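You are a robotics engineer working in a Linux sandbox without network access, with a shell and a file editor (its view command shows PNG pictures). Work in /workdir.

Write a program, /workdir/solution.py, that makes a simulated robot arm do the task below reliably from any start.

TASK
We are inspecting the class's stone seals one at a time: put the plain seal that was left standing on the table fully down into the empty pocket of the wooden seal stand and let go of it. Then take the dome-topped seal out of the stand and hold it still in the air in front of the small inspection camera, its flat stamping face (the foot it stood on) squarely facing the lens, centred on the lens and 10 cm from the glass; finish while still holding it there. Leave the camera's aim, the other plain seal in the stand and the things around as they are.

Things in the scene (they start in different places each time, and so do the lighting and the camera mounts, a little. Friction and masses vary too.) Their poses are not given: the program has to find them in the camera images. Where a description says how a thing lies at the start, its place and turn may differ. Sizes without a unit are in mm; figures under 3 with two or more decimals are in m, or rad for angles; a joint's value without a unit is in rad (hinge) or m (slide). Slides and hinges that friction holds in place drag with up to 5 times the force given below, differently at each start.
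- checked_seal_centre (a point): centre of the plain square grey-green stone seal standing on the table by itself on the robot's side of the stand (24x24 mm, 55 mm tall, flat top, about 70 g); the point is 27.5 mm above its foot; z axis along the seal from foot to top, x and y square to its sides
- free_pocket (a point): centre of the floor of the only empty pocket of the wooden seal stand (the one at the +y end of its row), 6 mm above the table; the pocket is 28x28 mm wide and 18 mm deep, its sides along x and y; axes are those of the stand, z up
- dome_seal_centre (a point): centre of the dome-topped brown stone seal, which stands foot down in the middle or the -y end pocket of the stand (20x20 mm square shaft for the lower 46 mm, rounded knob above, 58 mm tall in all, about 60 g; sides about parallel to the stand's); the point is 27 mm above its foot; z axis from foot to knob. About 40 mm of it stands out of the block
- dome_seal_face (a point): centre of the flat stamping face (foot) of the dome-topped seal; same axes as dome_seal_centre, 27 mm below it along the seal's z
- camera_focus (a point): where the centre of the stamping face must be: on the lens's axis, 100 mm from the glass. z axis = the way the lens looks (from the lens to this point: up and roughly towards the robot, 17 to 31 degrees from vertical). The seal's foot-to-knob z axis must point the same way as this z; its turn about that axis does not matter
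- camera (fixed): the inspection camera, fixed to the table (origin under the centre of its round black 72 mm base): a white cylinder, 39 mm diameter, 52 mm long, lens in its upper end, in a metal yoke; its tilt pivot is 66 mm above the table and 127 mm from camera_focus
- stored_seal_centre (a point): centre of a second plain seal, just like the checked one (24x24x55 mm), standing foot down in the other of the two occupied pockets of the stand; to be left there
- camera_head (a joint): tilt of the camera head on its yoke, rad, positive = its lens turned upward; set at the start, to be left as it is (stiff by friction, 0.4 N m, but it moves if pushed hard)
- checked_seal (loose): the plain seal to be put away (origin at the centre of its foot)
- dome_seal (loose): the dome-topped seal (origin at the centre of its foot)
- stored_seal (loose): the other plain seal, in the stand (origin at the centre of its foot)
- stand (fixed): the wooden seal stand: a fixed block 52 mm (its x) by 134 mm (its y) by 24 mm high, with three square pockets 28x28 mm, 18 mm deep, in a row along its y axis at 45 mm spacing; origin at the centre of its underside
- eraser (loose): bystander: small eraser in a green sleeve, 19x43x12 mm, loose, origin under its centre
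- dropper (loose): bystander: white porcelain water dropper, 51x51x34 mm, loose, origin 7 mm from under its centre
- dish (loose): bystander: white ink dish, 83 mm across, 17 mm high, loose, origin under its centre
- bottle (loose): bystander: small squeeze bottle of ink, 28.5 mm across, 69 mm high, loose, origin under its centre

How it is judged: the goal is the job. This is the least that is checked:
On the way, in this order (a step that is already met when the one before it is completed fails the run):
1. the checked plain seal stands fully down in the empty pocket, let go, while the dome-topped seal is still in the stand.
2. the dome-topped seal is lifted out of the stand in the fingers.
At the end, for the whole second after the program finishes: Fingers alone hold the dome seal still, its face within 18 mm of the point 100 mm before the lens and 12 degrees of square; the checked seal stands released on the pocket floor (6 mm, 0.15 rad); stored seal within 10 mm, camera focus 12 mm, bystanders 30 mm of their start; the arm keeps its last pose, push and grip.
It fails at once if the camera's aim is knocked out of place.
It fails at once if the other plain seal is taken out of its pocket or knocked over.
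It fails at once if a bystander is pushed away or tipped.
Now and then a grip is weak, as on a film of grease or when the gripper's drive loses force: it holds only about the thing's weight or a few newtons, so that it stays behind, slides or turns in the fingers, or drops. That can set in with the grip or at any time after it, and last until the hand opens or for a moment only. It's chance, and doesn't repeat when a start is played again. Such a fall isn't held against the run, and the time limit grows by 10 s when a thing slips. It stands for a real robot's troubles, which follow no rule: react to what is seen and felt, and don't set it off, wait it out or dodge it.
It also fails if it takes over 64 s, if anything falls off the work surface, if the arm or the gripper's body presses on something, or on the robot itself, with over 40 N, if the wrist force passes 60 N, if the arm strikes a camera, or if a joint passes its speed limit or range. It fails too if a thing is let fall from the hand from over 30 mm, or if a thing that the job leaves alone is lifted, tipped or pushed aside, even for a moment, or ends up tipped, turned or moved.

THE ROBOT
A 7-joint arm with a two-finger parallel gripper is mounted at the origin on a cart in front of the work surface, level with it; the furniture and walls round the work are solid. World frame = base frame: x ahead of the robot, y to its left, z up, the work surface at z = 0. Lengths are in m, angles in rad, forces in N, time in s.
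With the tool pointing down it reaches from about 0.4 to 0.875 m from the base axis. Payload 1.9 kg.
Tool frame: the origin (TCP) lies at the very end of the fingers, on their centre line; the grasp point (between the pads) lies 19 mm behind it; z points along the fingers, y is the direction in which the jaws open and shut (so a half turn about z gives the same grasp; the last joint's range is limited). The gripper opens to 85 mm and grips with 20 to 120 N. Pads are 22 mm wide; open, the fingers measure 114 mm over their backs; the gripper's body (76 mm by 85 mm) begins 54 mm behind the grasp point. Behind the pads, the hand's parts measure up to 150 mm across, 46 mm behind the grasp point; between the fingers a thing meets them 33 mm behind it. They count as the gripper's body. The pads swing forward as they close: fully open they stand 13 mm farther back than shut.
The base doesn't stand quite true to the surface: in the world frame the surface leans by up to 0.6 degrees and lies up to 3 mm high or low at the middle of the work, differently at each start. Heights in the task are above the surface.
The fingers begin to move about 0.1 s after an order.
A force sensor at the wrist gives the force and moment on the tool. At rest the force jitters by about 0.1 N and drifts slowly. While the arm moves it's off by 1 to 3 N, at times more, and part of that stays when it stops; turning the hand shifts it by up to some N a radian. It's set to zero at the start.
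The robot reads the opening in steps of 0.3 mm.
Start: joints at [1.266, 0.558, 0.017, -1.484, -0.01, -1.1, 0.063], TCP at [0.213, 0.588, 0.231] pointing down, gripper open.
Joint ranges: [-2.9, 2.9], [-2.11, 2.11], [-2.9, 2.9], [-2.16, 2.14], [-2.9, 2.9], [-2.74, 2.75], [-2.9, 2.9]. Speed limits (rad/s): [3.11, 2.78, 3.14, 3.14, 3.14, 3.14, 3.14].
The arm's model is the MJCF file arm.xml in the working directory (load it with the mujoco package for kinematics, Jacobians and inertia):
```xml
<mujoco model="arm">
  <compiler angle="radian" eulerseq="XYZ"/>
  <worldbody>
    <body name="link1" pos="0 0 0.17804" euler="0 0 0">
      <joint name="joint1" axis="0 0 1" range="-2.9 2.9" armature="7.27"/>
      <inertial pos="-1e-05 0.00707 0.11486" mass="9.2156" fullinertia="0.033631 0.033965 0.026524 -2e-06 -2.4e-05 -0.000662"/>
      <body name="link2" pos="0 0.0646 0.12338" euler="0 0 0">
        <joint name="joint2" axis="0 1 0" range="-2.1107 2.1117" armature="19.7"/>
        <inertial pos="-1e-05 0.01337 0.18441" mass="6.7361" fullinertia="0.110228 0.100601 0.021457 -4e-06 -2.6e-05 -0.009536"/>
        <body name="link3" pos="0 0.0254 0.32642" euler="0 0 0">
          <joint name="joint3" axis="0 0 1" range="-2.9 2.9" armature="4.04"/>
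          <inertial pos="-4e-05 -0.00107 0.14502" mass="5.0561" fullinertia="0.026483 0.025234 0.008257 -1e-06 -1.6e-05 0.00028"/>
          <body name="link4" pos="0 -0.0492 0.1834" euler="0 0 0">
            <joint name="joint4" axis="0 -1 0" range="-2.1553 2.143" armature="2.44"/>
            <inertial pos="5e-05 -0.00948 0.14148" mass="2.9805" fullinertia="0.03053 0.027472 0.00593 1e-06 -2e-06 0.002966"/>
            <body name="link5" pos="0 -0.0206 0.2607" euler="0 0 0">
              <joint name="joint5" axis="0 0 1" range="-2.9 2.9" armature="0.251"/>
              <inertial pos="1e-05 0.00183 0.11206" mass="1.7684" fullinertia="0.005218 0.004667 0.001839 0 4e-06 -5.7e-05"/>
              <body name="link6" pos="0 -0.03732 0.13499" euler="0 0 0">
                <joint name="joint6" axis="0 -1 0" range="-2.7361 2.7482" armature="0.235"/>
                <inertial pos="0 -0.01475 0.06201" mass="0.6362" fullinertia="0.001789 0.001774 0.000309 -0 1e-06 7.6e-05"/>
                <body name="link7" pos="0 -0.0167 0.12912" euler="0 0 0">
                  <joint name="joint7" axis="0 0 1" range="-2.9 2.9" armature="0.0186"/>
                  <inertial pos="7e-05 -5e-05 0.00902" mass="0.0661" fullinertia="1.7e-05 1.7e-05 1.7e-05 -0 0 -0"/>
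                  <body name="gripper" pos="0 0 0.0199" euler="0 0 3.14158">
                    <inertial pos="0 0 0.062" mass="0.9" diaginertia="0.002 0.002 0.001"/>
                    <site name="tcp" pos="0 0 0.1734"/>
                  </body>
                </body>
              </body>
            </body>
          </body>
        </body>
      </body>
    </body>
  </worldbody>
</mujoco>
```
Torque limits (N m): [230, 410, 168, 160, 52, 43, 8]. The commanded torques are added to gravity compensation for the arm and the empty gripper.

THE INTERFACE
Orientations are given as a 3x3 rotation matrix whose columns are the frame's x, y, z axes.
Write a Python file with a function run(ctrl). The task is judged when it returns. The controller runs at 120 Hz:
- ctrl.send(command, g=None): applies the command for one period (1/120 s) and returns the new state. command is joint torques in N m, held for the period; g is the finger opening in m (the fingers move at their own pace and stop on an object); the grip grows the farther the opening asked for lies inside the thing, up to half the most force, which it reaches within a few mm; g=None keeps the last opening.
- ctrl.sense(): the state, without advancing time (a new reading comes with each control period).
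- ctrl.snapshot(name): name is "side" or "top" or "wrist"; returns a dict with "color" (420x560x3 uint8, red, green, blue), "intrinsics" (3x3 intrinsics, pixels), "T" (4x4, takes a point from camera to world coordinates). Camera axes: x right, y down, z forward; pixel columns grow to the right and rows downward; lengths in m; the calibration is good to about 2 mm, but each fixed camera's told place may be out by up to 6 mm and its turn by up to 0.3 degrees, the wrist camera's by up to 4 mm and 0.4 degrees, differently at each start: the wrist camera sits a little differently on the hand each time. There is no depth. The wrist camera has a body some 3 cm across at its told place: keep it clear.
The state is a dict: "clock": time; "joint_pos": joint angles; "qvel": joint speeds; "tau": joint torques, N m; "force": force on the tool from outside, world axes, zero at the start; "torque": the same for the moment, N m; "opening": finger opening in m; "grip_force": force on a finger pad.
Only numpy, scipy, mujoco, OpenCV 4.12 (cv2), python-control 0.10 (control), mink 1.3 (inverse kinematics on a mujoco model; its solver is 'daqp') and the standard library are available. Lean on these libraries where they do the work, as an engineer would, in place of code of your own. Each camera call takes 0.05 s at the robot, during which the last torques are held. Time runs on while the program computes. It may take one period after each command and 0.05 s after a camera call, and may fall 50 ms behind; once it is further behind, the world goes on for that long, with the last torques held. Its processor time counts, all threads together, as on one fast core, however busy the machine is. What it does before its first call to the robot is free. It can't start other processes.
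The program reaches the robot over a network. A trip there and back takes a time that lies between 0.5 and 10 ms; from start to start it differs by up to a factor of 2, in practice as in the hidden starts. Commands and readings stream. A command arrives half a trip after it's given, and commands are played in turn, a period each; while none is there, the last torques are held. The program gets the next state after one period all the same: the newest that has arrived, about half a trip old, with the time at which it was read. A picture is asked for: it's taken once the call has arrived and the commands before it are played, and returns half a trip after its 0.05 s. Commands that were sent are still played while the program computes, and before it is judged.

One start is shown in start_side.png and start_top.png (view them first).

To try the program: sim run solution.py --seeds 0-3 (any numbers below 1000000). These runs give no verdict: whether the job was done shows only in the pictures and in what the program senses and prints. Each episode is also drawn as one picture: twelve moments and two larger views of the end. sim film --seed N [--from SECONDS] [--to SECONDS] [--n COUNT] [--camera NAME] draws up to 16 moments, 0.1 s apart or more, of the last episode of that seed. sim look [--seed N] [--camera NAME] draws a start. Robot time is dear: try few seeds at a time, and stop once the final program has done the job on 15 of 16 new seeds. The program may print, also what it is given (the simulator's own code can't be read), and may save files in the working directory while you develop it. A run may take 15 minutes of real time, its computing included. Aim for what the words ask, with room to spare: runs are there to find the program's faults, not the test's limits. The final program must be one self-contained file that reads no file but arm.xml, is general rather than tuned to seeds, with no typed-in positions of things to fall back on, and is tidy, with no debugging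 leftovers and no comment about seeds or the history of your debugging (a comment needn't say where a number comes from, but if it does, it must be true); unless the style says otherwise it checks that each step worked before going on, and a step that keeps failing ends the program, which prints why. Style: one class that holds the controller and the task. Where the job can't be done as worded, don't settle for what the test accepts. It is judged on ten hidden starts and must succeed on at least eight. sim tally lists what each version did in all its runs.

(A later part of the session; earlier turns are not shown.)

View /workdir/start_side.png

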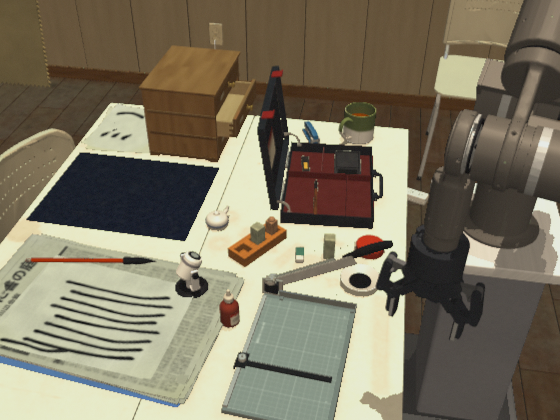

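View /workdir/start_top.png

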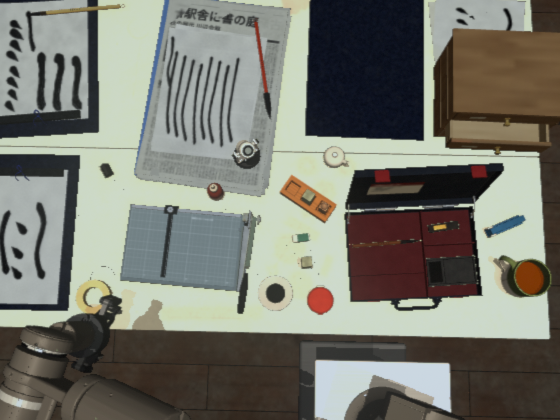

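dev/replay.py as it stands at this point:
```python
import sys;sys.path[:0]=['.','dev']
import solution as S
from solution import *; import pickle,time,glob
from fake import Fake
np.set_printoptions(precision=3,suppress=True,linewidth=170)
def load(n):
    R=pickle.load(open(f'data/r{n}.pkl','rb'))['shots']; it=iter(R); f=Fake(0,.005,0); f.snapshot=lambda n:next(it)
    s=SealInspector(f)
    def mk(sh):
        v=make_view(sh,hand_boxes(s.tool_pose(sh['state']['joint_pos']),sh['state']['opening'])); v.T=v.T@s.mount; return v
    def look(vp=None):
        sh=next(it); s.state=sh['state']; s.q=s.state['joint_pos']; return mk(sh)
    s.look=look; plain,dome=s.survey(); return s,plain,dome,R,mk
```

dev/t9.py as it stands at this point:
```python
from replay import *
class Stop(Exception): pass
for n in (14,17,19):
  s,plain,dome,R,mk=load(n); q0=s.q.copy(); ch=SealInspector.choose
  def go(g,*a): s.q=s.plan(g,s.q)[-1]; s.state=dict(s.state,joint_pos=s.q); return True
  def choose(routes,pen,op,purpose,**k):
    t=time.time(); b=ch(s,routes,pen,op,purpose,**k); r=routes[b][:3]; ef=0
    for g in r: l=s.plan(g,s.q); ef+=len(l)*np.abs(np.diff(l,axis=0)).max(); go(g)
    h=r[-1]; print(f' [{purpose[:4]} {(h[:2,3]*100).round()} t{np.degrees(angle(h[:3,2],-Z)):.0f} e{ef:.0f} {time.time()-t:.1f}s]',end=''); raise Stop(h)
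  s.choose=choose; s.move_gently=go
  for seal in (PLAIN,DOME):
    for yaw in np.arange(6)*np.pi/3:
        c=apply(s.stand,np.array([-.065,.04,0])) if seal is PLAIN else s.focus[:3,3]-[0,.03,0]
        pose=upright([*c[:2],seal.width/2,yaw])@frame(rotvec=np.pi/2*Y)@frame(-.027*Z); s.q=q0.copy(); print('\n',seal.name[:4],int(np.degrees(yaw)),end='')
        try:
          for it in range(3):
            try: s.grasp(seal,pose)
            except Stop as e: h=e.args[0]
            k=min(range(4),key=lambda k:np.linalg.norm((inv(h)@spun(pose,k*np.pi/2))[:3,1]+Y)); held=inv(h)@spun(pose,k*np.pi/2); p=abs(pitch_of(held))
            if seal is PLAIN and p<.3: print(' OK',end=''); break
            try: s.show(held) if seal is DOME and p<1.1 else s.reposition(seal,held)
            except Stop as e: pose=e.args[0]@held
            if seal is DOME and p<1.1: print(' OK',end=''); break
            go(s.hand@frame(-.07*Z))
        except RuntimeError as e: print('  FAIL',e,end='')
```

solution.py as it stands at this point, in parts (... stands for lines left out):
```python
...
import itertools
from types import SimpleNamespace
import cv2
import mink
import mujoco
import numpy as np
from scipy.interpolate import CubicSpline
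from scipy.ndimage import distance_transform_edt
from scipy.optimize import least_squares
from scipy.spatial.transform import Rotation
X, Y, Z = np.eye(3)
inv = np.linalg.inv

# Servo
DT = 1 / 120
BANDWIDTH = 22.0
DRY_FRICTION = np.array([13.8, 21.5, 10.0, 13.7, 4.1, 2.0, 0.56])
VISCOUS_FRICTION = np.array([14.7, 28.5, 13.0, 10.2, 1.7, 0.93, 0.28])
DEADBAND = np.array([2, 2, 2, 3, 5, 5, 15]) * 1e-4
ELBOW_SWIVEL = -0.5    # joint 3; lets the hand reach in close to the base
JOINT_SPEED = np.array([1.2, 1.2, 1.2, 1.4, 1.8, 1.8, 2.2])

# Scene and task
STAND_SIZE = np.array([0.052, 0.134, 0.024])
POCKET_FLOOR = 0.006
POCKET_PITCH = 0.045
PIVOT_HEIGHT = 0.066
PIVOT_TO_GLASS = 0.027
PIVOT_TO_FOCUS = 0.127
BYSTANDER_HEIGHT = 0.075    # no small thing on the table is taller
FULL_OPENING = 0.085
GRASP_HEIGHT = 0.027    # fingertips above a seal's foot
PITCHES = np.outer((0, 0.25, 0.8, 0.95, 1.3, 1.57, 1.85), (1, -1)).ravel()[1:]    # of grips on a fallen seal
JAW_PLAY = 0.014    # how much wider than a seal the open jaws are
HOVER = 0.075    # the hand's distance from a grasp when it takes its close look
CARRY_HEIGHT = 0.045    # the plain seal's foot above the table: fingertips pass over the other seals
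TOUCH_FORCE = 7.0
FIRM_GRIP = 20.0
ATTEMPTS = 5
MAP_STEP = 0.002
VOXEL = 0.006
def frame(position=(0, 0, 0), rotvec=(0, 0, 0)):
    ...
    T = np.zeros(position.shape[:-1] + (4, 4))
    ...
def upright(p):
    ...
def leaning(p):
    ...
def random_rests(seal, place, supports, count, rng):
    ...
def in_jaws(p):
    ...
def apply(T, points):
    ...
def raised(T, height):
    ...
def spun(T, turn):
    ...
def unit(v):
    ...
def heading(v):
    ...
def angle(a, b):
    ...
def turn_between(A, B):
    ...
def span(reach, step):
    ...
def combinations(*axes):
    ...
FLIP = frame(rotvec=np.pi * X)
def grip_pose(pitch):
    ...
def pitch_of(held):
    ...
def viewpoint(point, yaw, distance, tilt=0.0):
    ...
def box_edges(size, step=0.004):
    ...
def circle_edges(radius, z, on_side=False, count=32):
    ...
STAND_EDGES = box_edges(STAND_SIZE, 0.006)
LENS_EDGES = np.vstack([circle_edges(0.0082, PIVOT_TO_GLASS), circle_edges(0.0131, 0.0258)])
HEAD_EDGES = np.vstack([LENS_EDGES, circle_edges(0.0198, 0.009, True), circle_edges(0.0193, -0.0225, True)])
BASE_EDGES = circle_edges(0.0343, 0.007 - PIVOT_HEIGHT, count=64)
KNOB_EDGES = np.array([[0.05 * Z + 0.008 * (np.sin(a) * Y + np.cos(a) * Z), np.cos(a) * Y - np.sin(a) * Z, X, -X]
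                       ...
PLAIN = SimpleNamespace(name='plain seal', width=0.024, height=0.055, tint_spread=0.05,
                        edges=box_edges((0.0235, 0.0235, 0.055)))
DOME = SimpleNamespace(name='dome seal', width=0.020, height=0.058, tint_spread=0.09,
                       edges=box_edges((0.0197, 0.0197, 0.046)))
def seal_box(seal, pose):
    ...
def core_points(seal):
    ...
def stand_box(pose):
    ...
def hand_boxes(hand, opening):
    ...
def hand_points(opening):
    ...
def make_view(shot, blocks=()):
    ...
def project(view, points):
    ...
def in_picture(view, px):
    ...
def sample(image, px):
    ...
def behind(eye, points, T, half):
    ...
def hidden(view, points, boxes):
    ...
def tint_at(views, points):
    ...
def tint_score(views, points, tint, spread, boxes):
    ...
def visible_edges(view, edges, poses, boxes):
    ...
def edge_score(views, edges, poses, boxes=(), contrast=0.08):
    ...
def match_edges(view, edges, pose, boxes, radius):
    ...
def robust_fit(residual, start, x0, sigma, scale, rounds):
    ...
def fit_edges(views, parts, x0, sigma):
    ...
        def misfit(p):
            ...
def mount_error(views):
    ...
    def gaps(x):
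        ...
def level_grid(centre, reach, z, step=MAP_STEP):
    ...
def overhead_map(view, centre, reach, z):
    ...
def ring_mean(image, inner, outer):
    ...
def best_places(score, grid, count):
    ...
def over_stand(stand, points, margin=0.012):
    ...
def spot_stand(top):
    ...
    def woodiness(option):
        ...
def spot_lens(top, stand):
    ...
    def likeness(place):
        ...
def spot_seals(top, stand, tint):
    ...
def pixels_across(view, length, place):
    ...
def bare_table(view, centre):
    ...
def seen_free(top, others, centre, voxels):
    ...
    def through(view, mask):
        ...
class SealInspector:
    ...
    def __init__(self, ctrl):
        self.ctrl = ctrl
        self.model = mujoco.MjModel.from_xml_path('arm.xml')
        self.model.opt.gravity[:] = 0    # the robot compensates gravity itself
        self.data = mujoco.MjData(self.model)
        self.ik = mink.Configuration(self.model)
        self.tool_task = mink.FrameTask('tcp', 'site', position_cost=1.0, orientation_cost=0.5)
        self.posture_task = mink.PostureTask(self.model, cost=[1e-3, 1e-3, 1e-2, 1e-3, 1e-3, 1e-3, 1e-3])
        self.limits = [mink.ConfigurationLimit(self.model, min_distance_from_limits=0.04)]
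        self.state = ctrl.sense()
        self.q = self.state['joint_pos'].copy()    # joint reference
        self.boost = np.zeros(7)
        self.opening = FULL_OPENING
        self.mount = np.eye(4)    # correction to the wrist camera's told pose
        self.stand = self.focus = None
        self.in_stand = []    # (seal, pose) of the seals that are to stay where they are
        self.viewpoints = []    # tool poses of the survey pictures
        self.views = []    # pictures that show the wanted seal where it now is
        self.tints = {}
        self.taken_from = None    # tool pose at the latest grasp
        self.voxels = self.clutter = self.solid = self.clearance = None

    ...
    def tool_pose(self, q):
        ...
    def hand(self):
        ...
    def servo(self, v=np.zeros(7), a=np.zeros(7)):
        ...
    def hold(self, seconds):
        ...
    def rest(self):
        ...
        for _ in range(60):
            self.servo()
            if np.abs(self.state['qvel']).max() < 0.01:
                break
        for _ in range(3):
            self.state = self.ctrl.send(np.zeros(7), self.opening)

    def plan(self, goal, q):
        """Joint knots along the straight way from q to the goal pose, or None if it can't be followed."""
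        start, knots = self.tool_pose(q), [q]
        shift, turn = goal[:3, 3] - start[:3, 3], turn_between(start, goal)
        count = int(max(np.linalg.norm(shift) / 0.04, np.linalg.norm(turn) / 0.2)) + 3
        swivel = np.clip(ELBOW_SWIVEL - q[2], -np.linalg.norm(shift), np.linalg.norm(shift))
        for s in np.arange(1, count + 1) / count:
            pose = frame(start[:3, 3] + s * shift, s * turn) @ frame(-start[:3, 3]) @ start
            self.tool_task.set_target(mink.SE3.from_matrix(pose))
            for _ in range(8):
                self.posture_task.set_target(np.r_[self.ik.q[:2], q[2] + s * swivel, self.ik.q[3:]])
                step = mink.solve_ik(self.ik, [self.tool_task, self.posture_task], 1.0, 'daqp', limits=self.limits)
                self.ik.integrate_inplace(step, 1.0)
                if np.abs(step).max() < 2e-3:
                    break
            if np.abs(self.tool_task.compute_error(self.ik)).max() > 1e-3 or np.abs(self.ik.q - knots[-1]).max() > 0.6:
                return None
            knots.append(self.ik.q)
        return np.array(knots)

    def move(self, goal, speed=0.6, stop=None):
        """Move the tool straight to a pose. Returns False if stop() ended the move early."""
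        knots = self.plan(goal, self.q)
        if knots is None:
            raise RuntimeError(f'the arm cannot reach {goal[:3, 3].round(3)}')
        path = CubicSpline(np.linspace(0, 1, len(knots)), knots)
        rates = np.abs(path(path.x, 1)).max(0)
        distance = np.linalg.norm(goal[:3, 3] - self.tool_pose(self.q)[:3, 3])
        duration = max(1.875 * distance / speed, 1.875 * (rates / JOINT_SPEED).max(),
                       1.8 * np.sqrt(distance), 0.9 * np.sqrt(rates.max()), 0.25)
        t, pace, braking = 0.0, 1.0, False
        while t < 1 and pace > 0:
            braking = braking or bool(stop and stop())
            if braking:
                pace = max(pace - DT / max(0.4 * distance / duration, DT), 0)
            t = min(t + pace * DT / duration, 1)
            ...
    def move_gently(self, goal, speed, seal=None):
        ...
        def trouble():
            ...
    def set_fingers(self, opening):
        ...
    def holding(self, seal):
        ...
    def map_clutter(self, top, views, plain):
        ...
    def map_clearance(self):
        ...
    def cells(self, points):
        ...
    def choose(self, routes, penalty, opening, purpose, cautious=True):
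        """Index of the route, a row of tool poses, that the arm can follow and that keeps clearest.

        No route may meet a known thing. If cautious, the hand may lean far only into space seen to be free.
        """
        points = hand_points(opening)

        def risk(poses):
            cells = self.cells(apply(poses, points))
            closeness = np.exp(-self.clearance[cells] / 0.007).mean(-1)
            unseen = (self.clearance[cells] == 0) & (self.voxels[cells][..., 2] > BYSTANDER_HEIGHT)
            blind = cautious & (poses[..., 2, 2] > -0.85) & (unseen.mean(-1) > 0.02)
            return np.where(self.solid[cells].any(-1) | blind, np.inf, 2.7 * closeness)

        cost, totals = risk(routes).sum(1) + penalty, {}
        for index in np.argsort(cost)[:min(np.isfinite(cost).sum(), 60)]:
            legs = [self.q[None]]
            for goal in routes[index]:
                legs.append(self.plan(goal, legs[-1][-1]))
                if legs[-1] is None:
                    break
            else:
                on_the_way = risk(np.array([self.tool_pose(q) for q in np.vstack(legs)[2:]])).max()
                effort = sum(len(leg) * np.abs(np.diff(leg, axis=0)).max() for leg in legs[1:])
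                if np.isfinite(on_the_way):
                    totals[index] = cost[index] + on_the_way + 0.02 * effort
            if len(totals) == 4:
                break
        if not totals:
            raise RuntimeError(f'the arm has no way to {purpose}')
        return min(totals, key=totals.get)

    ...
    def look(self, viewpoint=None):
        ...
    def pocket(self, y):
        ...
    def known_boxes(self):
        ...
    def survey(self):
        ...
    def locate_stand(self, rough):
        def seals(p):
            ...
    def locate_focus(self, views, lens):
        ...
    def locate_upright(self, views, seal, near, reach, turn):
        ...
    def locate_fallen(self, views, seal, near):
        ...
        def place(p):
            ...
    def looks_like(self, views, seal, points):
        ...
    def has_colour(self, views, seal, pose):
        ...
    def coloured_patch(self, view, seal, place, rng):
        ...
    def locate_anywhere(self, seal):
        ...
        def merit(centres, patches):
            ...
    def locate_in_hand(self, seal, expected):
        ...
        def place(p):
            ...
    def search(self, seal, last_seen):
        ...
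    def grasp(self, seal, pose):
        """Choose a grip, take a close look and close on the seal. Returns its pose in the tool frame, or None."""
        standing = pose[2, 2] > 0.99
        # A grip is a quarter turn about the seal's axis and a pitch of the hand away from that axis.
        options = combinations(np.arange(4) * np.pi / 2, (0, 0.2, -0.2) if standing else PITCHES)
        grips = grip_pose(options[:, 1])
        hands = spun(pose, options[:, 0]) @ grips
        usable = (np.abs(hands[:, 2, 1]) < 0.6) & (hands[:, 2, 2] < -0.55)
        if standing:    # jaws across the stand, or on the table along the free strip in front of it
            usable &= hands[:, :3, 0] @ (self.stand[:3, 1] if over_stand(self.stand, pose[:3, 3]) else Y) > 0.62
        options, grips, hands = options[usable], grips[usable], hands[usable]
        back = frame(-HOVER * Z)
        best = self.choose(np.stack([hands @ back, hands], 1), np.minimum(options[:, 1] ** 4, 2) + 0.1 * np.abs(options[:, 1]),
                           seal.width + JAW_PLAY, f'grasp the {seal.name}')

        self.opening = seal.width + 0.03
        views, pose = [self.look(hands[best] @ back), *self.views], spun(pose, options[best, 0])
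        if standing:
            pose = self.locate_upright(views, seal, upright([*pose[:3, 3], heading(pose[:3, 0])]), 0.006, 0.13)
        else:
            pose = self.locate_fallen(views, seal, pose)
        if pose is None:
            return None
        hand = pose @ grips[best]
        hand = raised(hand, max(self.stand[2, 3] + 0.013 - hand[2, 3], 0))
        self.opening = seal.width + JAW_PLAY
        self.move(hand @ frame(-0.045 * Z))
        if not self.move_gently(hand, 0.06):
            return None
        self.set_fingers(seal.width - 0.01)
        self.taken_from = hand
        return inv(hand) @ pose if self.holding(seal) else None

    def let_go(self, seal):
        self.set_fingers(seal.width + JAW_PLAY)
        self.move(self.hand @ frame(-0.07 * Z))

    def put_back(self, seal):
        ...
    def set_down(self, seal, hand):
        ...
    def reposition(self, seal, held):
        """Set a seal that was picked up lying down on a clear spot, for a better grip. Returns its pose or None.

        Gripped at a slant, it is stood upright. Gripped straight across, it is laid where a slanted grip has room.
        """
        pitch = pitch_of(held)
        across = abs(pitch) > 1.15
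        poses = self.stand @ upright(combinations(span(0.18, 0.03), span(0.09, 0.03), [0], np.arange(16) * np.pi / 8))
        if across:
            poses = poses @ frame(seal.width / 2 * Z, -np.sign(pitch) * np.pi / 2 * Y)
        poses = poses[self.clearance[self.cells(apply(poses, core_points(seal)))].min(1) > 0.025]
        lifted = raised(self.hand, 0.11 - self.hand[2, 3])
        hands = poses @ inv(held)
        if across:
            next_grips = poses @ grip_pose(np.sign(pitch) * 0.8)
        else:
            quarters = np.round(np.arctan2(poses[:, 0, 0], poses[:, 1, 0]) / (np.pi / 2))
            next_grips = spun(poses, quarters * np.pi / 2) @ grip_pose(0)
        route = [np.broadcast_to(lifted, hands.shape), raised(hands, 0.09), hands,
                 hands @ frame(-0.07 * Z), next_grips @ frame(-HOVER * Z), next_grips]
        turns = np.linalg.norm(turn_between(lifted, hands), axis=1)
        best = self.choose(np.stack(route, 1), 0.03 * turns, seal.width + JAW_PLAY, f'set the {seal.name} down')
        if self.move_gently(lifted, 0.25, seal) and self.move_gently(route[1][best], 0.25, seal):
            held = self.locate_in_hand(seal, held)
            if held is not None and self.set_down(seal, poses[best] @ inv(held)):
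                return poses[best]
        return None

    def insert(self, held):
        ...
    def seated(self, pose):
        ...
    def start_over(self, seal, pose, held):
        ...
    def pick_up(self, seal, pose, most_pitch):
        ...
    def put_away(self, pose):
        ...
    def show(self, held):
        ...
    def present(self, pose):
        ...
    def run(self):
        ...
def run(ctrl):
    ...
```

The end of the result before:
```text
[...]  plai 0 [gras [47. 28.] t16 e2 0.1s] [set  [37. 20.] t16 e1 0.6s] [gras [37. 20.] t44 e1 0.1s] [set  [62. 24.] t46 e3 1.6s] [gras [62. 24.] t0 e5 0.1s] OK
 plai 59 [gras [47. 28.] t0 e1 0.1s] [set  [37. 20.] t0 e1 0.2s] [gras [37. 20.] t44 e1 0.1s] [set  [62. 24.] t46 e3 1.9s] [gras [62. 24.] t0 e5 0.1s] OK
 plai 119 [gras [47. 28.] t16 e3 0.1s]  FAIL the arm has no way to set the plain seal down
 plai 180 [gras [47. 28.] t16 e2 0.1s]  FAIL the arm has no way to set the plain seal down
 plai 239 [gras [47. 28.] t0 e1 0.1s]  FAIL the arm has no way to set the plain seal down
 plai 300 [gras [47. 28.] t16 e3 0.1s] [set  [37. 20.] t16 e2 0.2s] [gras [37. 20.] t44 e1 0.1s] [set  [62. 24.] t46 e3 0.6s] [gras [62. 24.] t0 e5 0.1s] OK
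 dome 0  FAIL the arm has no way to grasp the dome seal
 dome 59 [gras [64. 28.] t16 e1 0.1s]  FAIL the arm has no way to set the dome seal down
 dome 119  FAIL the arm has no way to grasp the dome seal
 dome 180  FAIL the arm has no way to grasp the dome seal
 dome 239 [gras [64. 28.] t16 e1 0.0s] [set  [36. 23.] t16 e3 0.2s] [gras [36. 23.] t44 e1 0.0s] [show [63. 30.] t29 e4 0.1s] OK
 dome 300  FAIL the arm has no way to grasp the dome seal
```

```bash
cd /workdir; python - <<'E'
s=open('solution.py').read()
def cut(a,b,new):
    global s
    i=s.index(a); j=s.index(b,i); s=s[:i]+new+s[j:]
cut("    def plan(","    def move(",'''    def plan(self, goal, q):
        """Joint knots along the straight way from q to the goal pose, or None if it can't be followed.

        The fingers swing the shortest way; the last joint adds the twist, whichever way its range allows.
        """
        start, knots = self.tool_pose(q), [q]
        shift = goal[:3, 3] - start[:3, 3]
        swing = unit(np.cross(start[:3, 2], goal[:3, 2])) * angle(start[:3, 2], goal[:3, 2])
        twist = heading((inv(frame(rotvec=swing) @ start) @ goal)[:3, 0])
        count = int(max(np.linalg.norm(shift) / 0.04, np.linalg.norm(swing) / 0.2, abs(twist) / 0.4)) + 3
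        swivel = np.clip(ELBOW_SWIVEL - q[2], -np.linalg.norm(shift), np.linalg.norm(shift))
        steps = np.linspace(0, 1, count + 1)
        for s in steps[1:]:
            pose = frame(start[:3, 3] + s * shift, s * swing) @ frame(-start[:3, 3]) @ start
            self.tool_task.set_target(mink.SE3.from_matrix(pose))
            for _ in range(8):
                self.posture_task.set_target(np.r_[self.ik.q[:2], q[2] + s * swivel, self.ik.q[3:]])
                step = mink.solve_ik(self.ik, [self.tool_task, self.posture_task], 1.0, 'daqp', limits=self.limits)
                self.ik.integrate_inplace(step, 1.0)
                if np.abs(step).max() < 2e-3:
                    break
            missed = np.abs(self.tool_task.compute_error(self.ik)).max() > 1e-3
            if missed or np.abs(self.ik.q - knots[-1]).max() > 0.6:
                return None
            knots.append(self.ik.q)
        knots = np.array(knots)
        last = (knots[-1, 6] + twist + np.pi) % (2 * np.pi) - np.pi
        knots[:, 6] += steps * (last - knots[-1, 6])
        return knots if np.abs(knots[:, 6]).max() < self.last_joint_limit else None

''')
s=s.replace("        self.limits = [mink","        self.last_joint_limit = self.model.jnt_range[6, 1] - JOINT_MARGIN\n        self.model.jnt_limited[6] = False    # plan() keeps this joint in range\n        self.limits = [mink").replace("min_distance_from_limits=0.04","min_distance_from_limits=JOINT_MARGIN").replace("ELBOW_SWIVEL =","JOINT_MARGIN = 0.04\nELBOW_SWIVEL =",1)
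open('solution.py','w').write(s)
t=s.replace("        if not totals:\n","        if not totals: print(' <finite',np.isfinite(cost).sum(),'of',len(cost),np.isfinite(risk(routes)).sum(0),'planfail',pf,'>',end='')\n        if not totals:\n").replace("                if legs[-1] is None:\n","                if legs[-1] is None:\n                    pf[len(legs)-2]+=1\n").replace("        cost, totals = ","        pf=[0]*6\n        cost, totals = ")
open('dev/solution_dbg.py','w').write(t)
E
sed 's/^from replay import \*/import sys,solution_dbg; sys.modules["solution"]=solution_dbg\nfrom replay import */' dev/t9.py > dev/t9d.py; python dev/t9d.py | sed 's/the arm has no way to//'
```

```text

 plai 0 [gras [39. 27.] t0 e2 0.1s] <finite 0 of 152 [152 152 127 152   5   0] planfail [0, 0, 0, 0, 0, 0] >  FAIL  set the plain seal down
 plai 59 <finite 0 of 10 [6 0] planfail [0, 0, 0, 0, 0, 0] >  FAIL  grasp the plain seal
 plai 119 [gras [39. 27.] t16 e3 0.1s] [set  [60. 23.] t16 e1 0.2s] [gras [60. 23.] t44 e4 0.1s] <finite 1 of 272 [272  26   5  10 272 272] planfail [0, 1, 0, 0, 0, 0] >  FAIL  set the plain seal down
 plai 180 [gras [39. 27.] t0 e2 0.1s] [set  [60. 23.] t0 e1 0.1s] [gras [60. 23.] t44 e3 0.1s] <finite 1 of 272 [272  26   5  10 272 272] planfail [0, 1, 0, 0, 0, 0] >  FAIL  set the plain seal down
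 plai 239 <finite 0 of 10 [6 0] planfail [0, 0, 0, 0, 0, 0] >  FAIL  grasp the plain seal
 plai 300 [gras [39. 27.] t16 e3 0.1s] <finite 0 of 152 [152 152 127 152   5   0] planfail [0, 0, 0, 0, 0, 0] >  FAIL  set the plain seal down
 dome 0 [gras [62. 28.] t16 e2 0.0s] <finite 0 of 152 [152 152 129 152   4   1] planfail [0, 0, 0, 0, 0, 0] >  FAIL  set the dome seal down
 dome 59 [gras [62. 28.] t16 e4 0.1s] [set  [60. 23.] t16 e3 0.2s] [gras [60. 23.] t44 e4 0.1s] [show [61. 30.] t27 e5 0.1s] OK
 dome 119 <finite 0 of 10 [6 0] planfail [0, 0, 0, 0, 0, 0] >  FAIL  grasp the dome seal
 dome 180 [gras [62. 28.] t16 e2 0.0s] <finite 2 of 152 [152 152 126 152   4   3] planfail [0, 0, 0, 0, 2, 0] >  FAIL  set the dome seal down
 dome 239 [gras [62. 28.] t16 e4 0.1s] <finite 0 of 152 [152 152 126 152   4   1] planfail [0, 0, 0, 0, 0, 0] >  FAIL  set the dome seal down
 dome 300 <finite 0 of 10 [4 0] planfail [0, 0, 0, 0, 0, 0] >  FAIL  grasp the dome seal
 plai 0 [gras [56. 26.] t16 e2 0.1s] <finite 8 of 124 [124 124 102 124   8   8] planfail [0, 8, 0, 0, 0, 0] >  FAIL  set the plain seal down
 plai 59 [gras [56. 26.] t0 e4 0.0s] [set  [51. 14.] t0 e3 0.2s] [gras [51. 14.] t44 e4 0.1s] <finite 0 of 288 [  0  29  15  16 288 284] planfail [0, 0, 0, 0, 0, 0] >  FAIL  set the plain seal down
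 plai 119 [gras [56. 26.] t16 e1 0.0s] <finite 8 of 124 [124 124 102 124   8   8] planfail [0, 8, 0, 0, 0, 0] >  FAIL  set the plain seal down
 plai 180 [gras [56. 26.] t16 e2 0.1s] [set  [51. 14.] t16 e1 0.4s] [gras [51. 14.] t44 e3 0.1s] <finite 0 of 288 [  0  29  15  16 288 284] planfail [0, 0, 0, 0, 0, 0] >  FAIL  set the plain seal down
 plai 239 [gras [56. 26.] t0 e4 0.1s] <finite 8 of 124 [124 124 108 124   8   8] planfail [0, 7, 1, 0, 0, 0] >  FAIL  set the plain seal down
 plai 300 [gras [56. 26.] t16 e1 0.0s] [set  [51. 14.] t16 e4 0.2s] [gras [51. 14.] t44 e3 0.1s] <finite 0 of 288 [  0  29  15  16 288 284] planfail [0, 0, 0, 0, 0, 0] >  FAIL  set the plain seal down
 dome 0 <finite 0 of 10 [4 0] planfail [0, 0, 0, 0, 0, 0] >  FAIL  grasp the dome seal
 dome 59 [gras [60. 30.] t16 e4 0.0s] [set  [51. 14.] t16 e2 0.2s] [gras [51. 14.] t44 e4 0.1s] [show [59. 32.] t26 e5 0.1s] OK
 dome 119 <finite 0 of 10 [4 0] planfail [0, 0, 0, 0, 0, 0] >  FAIL  grasp the dome seal
 dome 180 <finite 0 of 10 [4 0] planfail [0, 0, 0, 0, 0, 0] >  FAIL  grasp the dome seal
 dome 239 [gras [60. 30.] t16 e4 0.0s] [set  [51. 14.] t16 e6 0.2s] [gras [51. 14.] t44 e3 0.1s] [show [59. 32.] t26 e7 0.1s] OK
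 dome 300 <finite 0 of 10 [4 0] planfail [0, 0, 0, 0, 0, 0] >  FAIL  grasp the dome seal
 plai 0 [gras [47. 28.] t16 e2 0.1s] [set  [37. 20.] t16 e1 1.7s] [gras [37. 20.] t44 e1 0.0s] <finite 3 of 352 [352  46  12  22 352 348] planfail [0, 2, 0, 0, 1, 0] >  FAIL  set the plain seal down
 plai 59 [gras [47. 28.] t0 e4 0.0s] <finite 2 of 174 [174 174 145 174   3   7] planfail [0, 1, 0, 0, 1, 0] >  FAIL  set the plain seal down
 plai 119 [gras [47. 28.] t16 e3 0.1s] <finite 2 of 174 [174 174 144 174   3   7] planfail [0, 2, 0, 0, 0, 0] >  FAIL  set the plain seal down
 plai 180 [gras [47. 28.] t16 e2 0.1s] <finite 2 of 174 [174 174 144 174   3   7] planfail [0, 2, 0, 0, 0, 0] >  FAIL  set the plain seal down
 plai 239 [gras [47. 28.] t0 e4 0.1s] [set  [37. 20.] t0 e4 0.2s] [gras [37. 20.] t44 e1 0.1s] <finite 3 of 352 [352  46  12  22 352 348] planfail [0, 2, 0, 0, 1, 0] >  FAIL  set the plain seal down
 plai 300 [gras [47. 28.] t16 e3 0.1s] [set  [37. 20.] t16 e2 0.1s] [gras [37. 20.] t44 e1 0.0s] <finite 3 of 352 [352  46  12  22 352 348] planfail [0, 2, 0, 0, 1, 0] >  FAIL  set the plain seal down
 dome 0 <finite 0 of 10 [2 0] planfail [0, 0, 0, 0, 0, 0] >  FAIL  grasp the dome seal
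 dome 59 [gras [64. 28.] t16 e1 0.0s] <finite 1 of 172 [172 172 147 172   3   4] planfail [0, 1, 0, 0, 0, 0] >  FAIL  set the dome seal down
 dome 119 <finite 0 of 10 [0 0] planfail [0, 0, 0, 0, 0, 0] >  FAIL  grasp the dome seal
 dome 180 <finite 0 of 10 [2 2] planfail [0, 0, 0, 0, 0, 0] >  FAIL  grasp the dome seal
 dome 239 [gras [64. 28.] t16 e1 0.0s] <finite 2 of 172 [172 172 142 172   3  10] planfail [0, 2, 0, 0, 0, 0] >  FAIL  set the dome seal down
 dome 300 <finite 0 of 10 [0 0] planfail [0, 0, 0, 0, 0, 0] >  FAIL  grasp the dome seal
```

```bash
cd /workdir; python - <<'E'
s=open('solution.py').read()
def rep(a,b):
    global s
    assert a in s,a
    s=s.replace(a,b)
rep("unseen.mean(-1) > 0.02","unseen.mean(-1) > 0.07")
rep("span(0.18, 0.03), span(0.09, 0.03), [0], np.arange(16) * np.pi / 8","span(0.175, 0.025), span(0.075, 0.025), [0], span(3, 0.25)")
rep("lifted = raised(self.hand, 0.11 - self.hand[2, 3])","lifted = raised(self.hand, 0.1 - self.hand[2, 3])")
rep("""        route = [np.broadcast_to(lifted, hands.shape), raised(hands, 0.09), hands,
                 hands @ frame(-0.07 * Z), next_grips @ frame(-HOVER * Z), next_grips]
""","""        route = [np.broadcast_to(lifted, hands.shape), raised(hands, 0.08), hands, next_grips]
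""")
rep("np.isfinite(cost).sum(), 60)","np.isfinite(cost).sum(), 100)")
open('solution.py','w').write(s)
t=s.replace("        if not totals:\n","        if not totals: print(' <finite',np.isfinite(cost).sum(),'of',len(cost),np.isfinite(risk(routes)).sum(0),'planfail',pf,'>',end='')\n        if not totals:\n").replace("                if legs[-1] is None:\n","                if legs[-1] is None:\n                    pf[len(legs)-2]+=1\n").replace("        cost, totals = ","        pf=[0]*4\n        cost, totals = ")
open('dev/solution_dbg.py','w').write(t)
E
sed -i 's/s.focus\[:3,3\]-\[0,.03,0\]/s.focus[:3,3]-[.01,.05,0]/; s/-.065,.04,0/-.075,.03,0/' dev/t9d.py; python dev/t9d.py | sed 's/the arm has no way to//'
```

```text

 plai 0 [gras [38. 26.] t16 e2 0.1s] [set  [58. 22.] t16 e3 3.0s] [gras [58. 22.] t36 e3 0.1s] [set  [58. 23.] t54 e7 3.2s]
Traceback (most recent call last):
  File "/workdir/dev/t9d.py", line 25, in <module>
    go(s.hand@frame(-.07*Z))
    ~~^^^^^^^^^^^^^^^^^^^^^^
  File "/workdir/dev/t9d.py", line 6, in go
    def go(g,*a): s.q=s.plan(g,s.q)[-1]; s.state=dict(s.state,joint_pos=s.q); return True
                      ~~~~~~~~~~~~~^^^^
TypeError: 'NoneType' object is not subscriptable
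```

```bash
cd /workdir; python - <<'E'
s=open('solution.py').read()
def rep(a,b):
    global s
    assert a in s,a
    s=s.replace(a,b)
rep("""        cost, totals = risk(routes).sum(1) + penalty, {}
""","""        cost, totals = np.array(penalty, float), {}
        for poses in routes.swapaxes(0, 1)[::-1]:
            alive = np.isfinite(cost)
            cost[alive] += risk(poses[alive])
""")
rep("""        self.set_fingers(seal.width + JAW_PLAY)
        self.move(self.hand @ frame(-0.07 * Z))
""","""        \"\"\"Open the jaws and draw back along the fingers or, where the arm can't, straight up.\"\"\"
        self.set_fingers(seal.width + JAW_PLAY)
        back = self.hand @ frame(-0.07 * Z)
        self.move(back if self.plan(back, self.q) is not None else raised(self.hand, 0.07))
""")
rep("""        self.move(hand @ frame(-0.045 * Z))
        if not self.move_gently(hand, 0.06):""","""        if not (self.move_gently(hand @ frame(-0.045 * Z), 0.15) and self.move_gently(hand, 0.06)):""")
open('solution.py','w').write(s)
E
sed -i 's/s.focus\[:3,3\]-\[0,.03,0\]/s.focus[:3,3]-[.01,.05,0]/; s/-.065,.04,0/-.075,.03,0/; s/go(s.hand@frame(-.07\*Z))/go(raised(s.hand,.06))/' dev/t9.py; python dev/t9.py | sed 's/the arm has no way to//'
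```

```text

 plai 0 [gras [38. 26.] t16 e2 0.1s] [set  [58. 22.] t16 e3 0.2s] [gras [58. 22.] t36 e3 0.1s] [set  [58. 23.] t54 e7 0.4s] [gras [58. 23.] t11 e4 0.1s] OK
 plai 59 [gras [38. 26.] t16 e4 0.1s] [set  [55. 18.] t16 e2 0.5s] [gras [55. 18.] t16 e1 0.1s] [set  [55. 18.] t16 e0 0.4s] [gras [55. 18.] t16 e0 0.1s] [set  [55. 18.] t16 e0 0.5s]
 plai 119 [gras [38. 26.] t16 e3 0.1s] [set  [55. 18.] t16 e1 0.5s] [gras [55. 18.] t16 e1 0.1s] [set  [55. 18.] t16 e0 0.4s] [gras [55. 18.] t16 e0 0.1s] [set  [55. 18.] t16 e0 0.4s]
 plai 180 [gras [38. 26.] t0 e2 0.1s] [set  [55. 18.] t0 e2 0.4s] [gras [55. 18.] t16 e1 0.1s] [set  [55. 18.] t16 e0 0.4s] [gras [55. 18.] t16 e0 0.1s] [set  [55. 18.] t16 e0 0.4s]
 plai 239 [gras [38. 26.] t16 e4 0.1s] [set  [58. 22.] t16 e2 0.2s] [gras [58. 22.] t36 e3 0.1s] [set  [58. 23.] t54 e7 0.4s] [gras [58. 23.] t11 e4 0.1s] OK
 plai 300 [gras [38. 26.] t16 e3 0.1s] [set  [58. 22.] t16 e3 0.2s] [gras [58. 22.] t36 e3 0.1s] [set  [58. 23.] t54 e7 0.3s] [gras [58. 23.] t11 e4 0.0s] OK
 dome 0 [gras [61. 26.] t16 e2 0.0s] [set  [55. 21.] t16 e3 0.2s] [gras [55. 21.] t0 e1 0.1s] [set  [54. 18.] t0 e0 0.2s] [gras [54. 18.] t36 e1 0.1s] [show [61. 30.] t27 e5 0.1s] OK
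 dome 59 [gras [61. 26.] t16 e4 0.1s] [set  [55. 21.] t16 e1 0.4s] [gras [55. 21.] t0 e1 0.1s] [set  [55. 21.] t0 e0 0.2s] [gras [55. 21.] t0 e0 0.1s] [set  [55. 21.] t0 e0 0.2s]
 dome 119 [gras [61. 26.] t16 e2 0.1s] [set  [55. 21.] t16 e1 0.2s] [gras [55. 21.] t0 e1 0.1s] [set  [54. 18.] t0 e0 0.2s] [gras [54. 18.] t36 e1 0.1s] [show [61. 30.] t27 e5 0.1s] OK
 dome 180 [gras [61. 26.] t44 e4 0.1s] [show [61. 30.] t34 e2 0.1s] OK
 dome 239 [gras [61. 26.] t16 e4 0.1s] [set  [58. 22.] t16 e2 0.2s] [gras [58. 22.] t36 e3 0.1s] [show [61. 30.] t74 e7 0.2s] OK
 dome 300 [gras [61. 26.] t16 e2 0.1s] [set  [55. 18.] t16 e5 0.4s] [gras [55. 18.] t0 e1 0.1s] [set  [55. 21.] t0 e0 0.3s] [gras [55. 21.] t0 e0 0.1s] [set  [55. 21.] t0 e0 0.2s]
 plai 0 [gras [54. 26.] t16 e2 0.1s] [set  [51. 25.] t16 e1 0.4s] [gras [51. 25.] t36 e2 0.1s] [set  [50. 16.] t54 e3 0.9s] [gras [50. 16.] t0 e5 0.1s] OK
 plai 59 [gras [54. 26.] t0 e4 0.1s] [set  [51. 21.] t0 e1 0.2s] [gras [51. 21.] t44 e2 0.1s] [set  [41. 21.] t46 e3 0.8s] [gras [41. 21.] t11 e3 0.1s] OK
 plai 119 [gras [54. 26.] t16 e1 0.1s] [set  [50. 25.] t16 e1 0.3s] [gras [50. 25.] t44 e3 0.1s] [set  [50. 16.] t46 e4 1.1s] [gras [50. 16.] t0 e5 0.1s] OK
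 plai 180 [gras [54. 26.] t16 e2 0.1s] [set  [53. 23.] t16 e1 0.6s] [gras [53. 23.] t16 e0 0.1s] [set  [53. 23.] t16 e1 0.6s] [gras [53. 23.] t16 e0 0.2s] [set  [53. 23.] t16 e1 0.5s]
 plai 239 [gras [54. 26.] t0 e4 0.1s] [set  [52. 21.] t0 e4 0.4s] [gras [52. 21.] t44 e1 0.1s]  FAIL  set the plain seal down
 plai 300 [gras [54. 26.] t16 e1 0.1s] [set  [53. 23.] t16 e4 0.6s] [gras [53. 23.] t16 e0 0.1s] [set  [53. 23.] t16 e1 0.5s] [gras [53. 23.] t16 e0 0.1s] [set  [53. 23.] t16 e1 0.5s]
 dome 0  FAIL  grasp the dome seal
 dome 59  FAIL  grasp the dome seal
 dome 119 [gras [59. 28.] t16 e1 0.0s] [set  [52. 24.] t16 e1 0.2s] [gras [52. 24.] t44 e2 0.1s] [show [59. 32.] t21 e4 0.1s] OK
 dome 180  FAIL  grasp the dome seal
 dome 239  FAIL  grasp the dome seal
 dome 300 [gras [59. 28.] t16 e1 0.0s] [set  [53. 23.] t16 e4 0.5s] [gras [53. 23.] t16 e0 0.1s] [set  [53. 23.] t16 e1 0.5s] [gras [53. 23.] t16 e0 0.1s] [set  [53. 23.] t16 e1 0.5s]
 plai 0 [gras [46. 27.] t16 e2 0.1s] [set  [36. 21.] t16 e1 0.2s] [gras [36. 21.] t44 e1 0.1s] [set  [38. 19.] t46 e4 0.5s] [gras [38. 19.] t0 e6 0.1s] OK
 plai 59 [gras [46. 27.] t16 e5 0.0s] [set  [38. 21.] t16 e1 0.4s] [gras [38. 21.] t44 e4 0.1s] [set  [38. 19.] t46 e4 0.5s] [gras [38. 19.] t0 e6 0.1s] OK
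 plai 119 [gras [46. 27.] t16 e3 0.1s] [set  [41. 23.] t16 e3 0.6s] [gras [41. 23.] t36 e4 0.1s] [set  [38. 19.] t54 e4 0.4s] [gras [38. 19.] t0 e6 0.1s] OK
 plai 180 [gras [46. 27.] t16 e2 0.1s] [set  [41. 23.] t16 e4 0.8s] [gras [41. 23.] t36 e4 0.1s] [set  [38. 19.] t54 e4 0.4s] [gras [38. 19.] t0 e6 0.1s] OK
 plai 239 [gras [46. 27.] t16 e5 0.1s] [set  [39. 23.] t16 e7 0.3s] [gras [39. 23.] t44 e2 0.1s] [set  [38. 19.] t46 e4 0.7s] [gras [38. 19.] t0 e6 0.1s] OK
 plai 300 [gras [46. 27.] t16 e3 0.1s] [set  [36. 21.] t16 e2 0.2s] [gras [36. 21.] t44 e1 0.1s] [set  [38. 19.] t46 e4 0.6s] [gras [38. 19.] t0 e6 0.1s] OK
 dome 0 [gras [63. 26.] t16 e2 0.0s] [set  [39. 23.] t16 e4 0.3s] [gras [39. 23.] t44 e2 0.1s] [show [63. 30.] t31 e3 0.1s] OK
 dome 59 [gras [63. 26.] t0 e1 0.1s] [set  [36. 21.] t0 e2 0.2s] [gras [36. 21.] t44 e2 0.1s] [show [63. 30.] t31 e3 0.1s] OK
 dome 119  FAIL  grasp the dome seal
 dome 180 [gras [63. 26.] t44 e4 0.1s] [show [63. 30.] t35 e2 0.1s] OK
 dome 239 [gras [63. 26.] t0 e1 0.1s] [set  [38. 21.] t0 e5 0.6s] [gras [38. 21.] t44 e4 0.1s] [show [63. 30.] t31 e3 0.1s] OK
 dome 300  FAIL  grasp the dome seal
```

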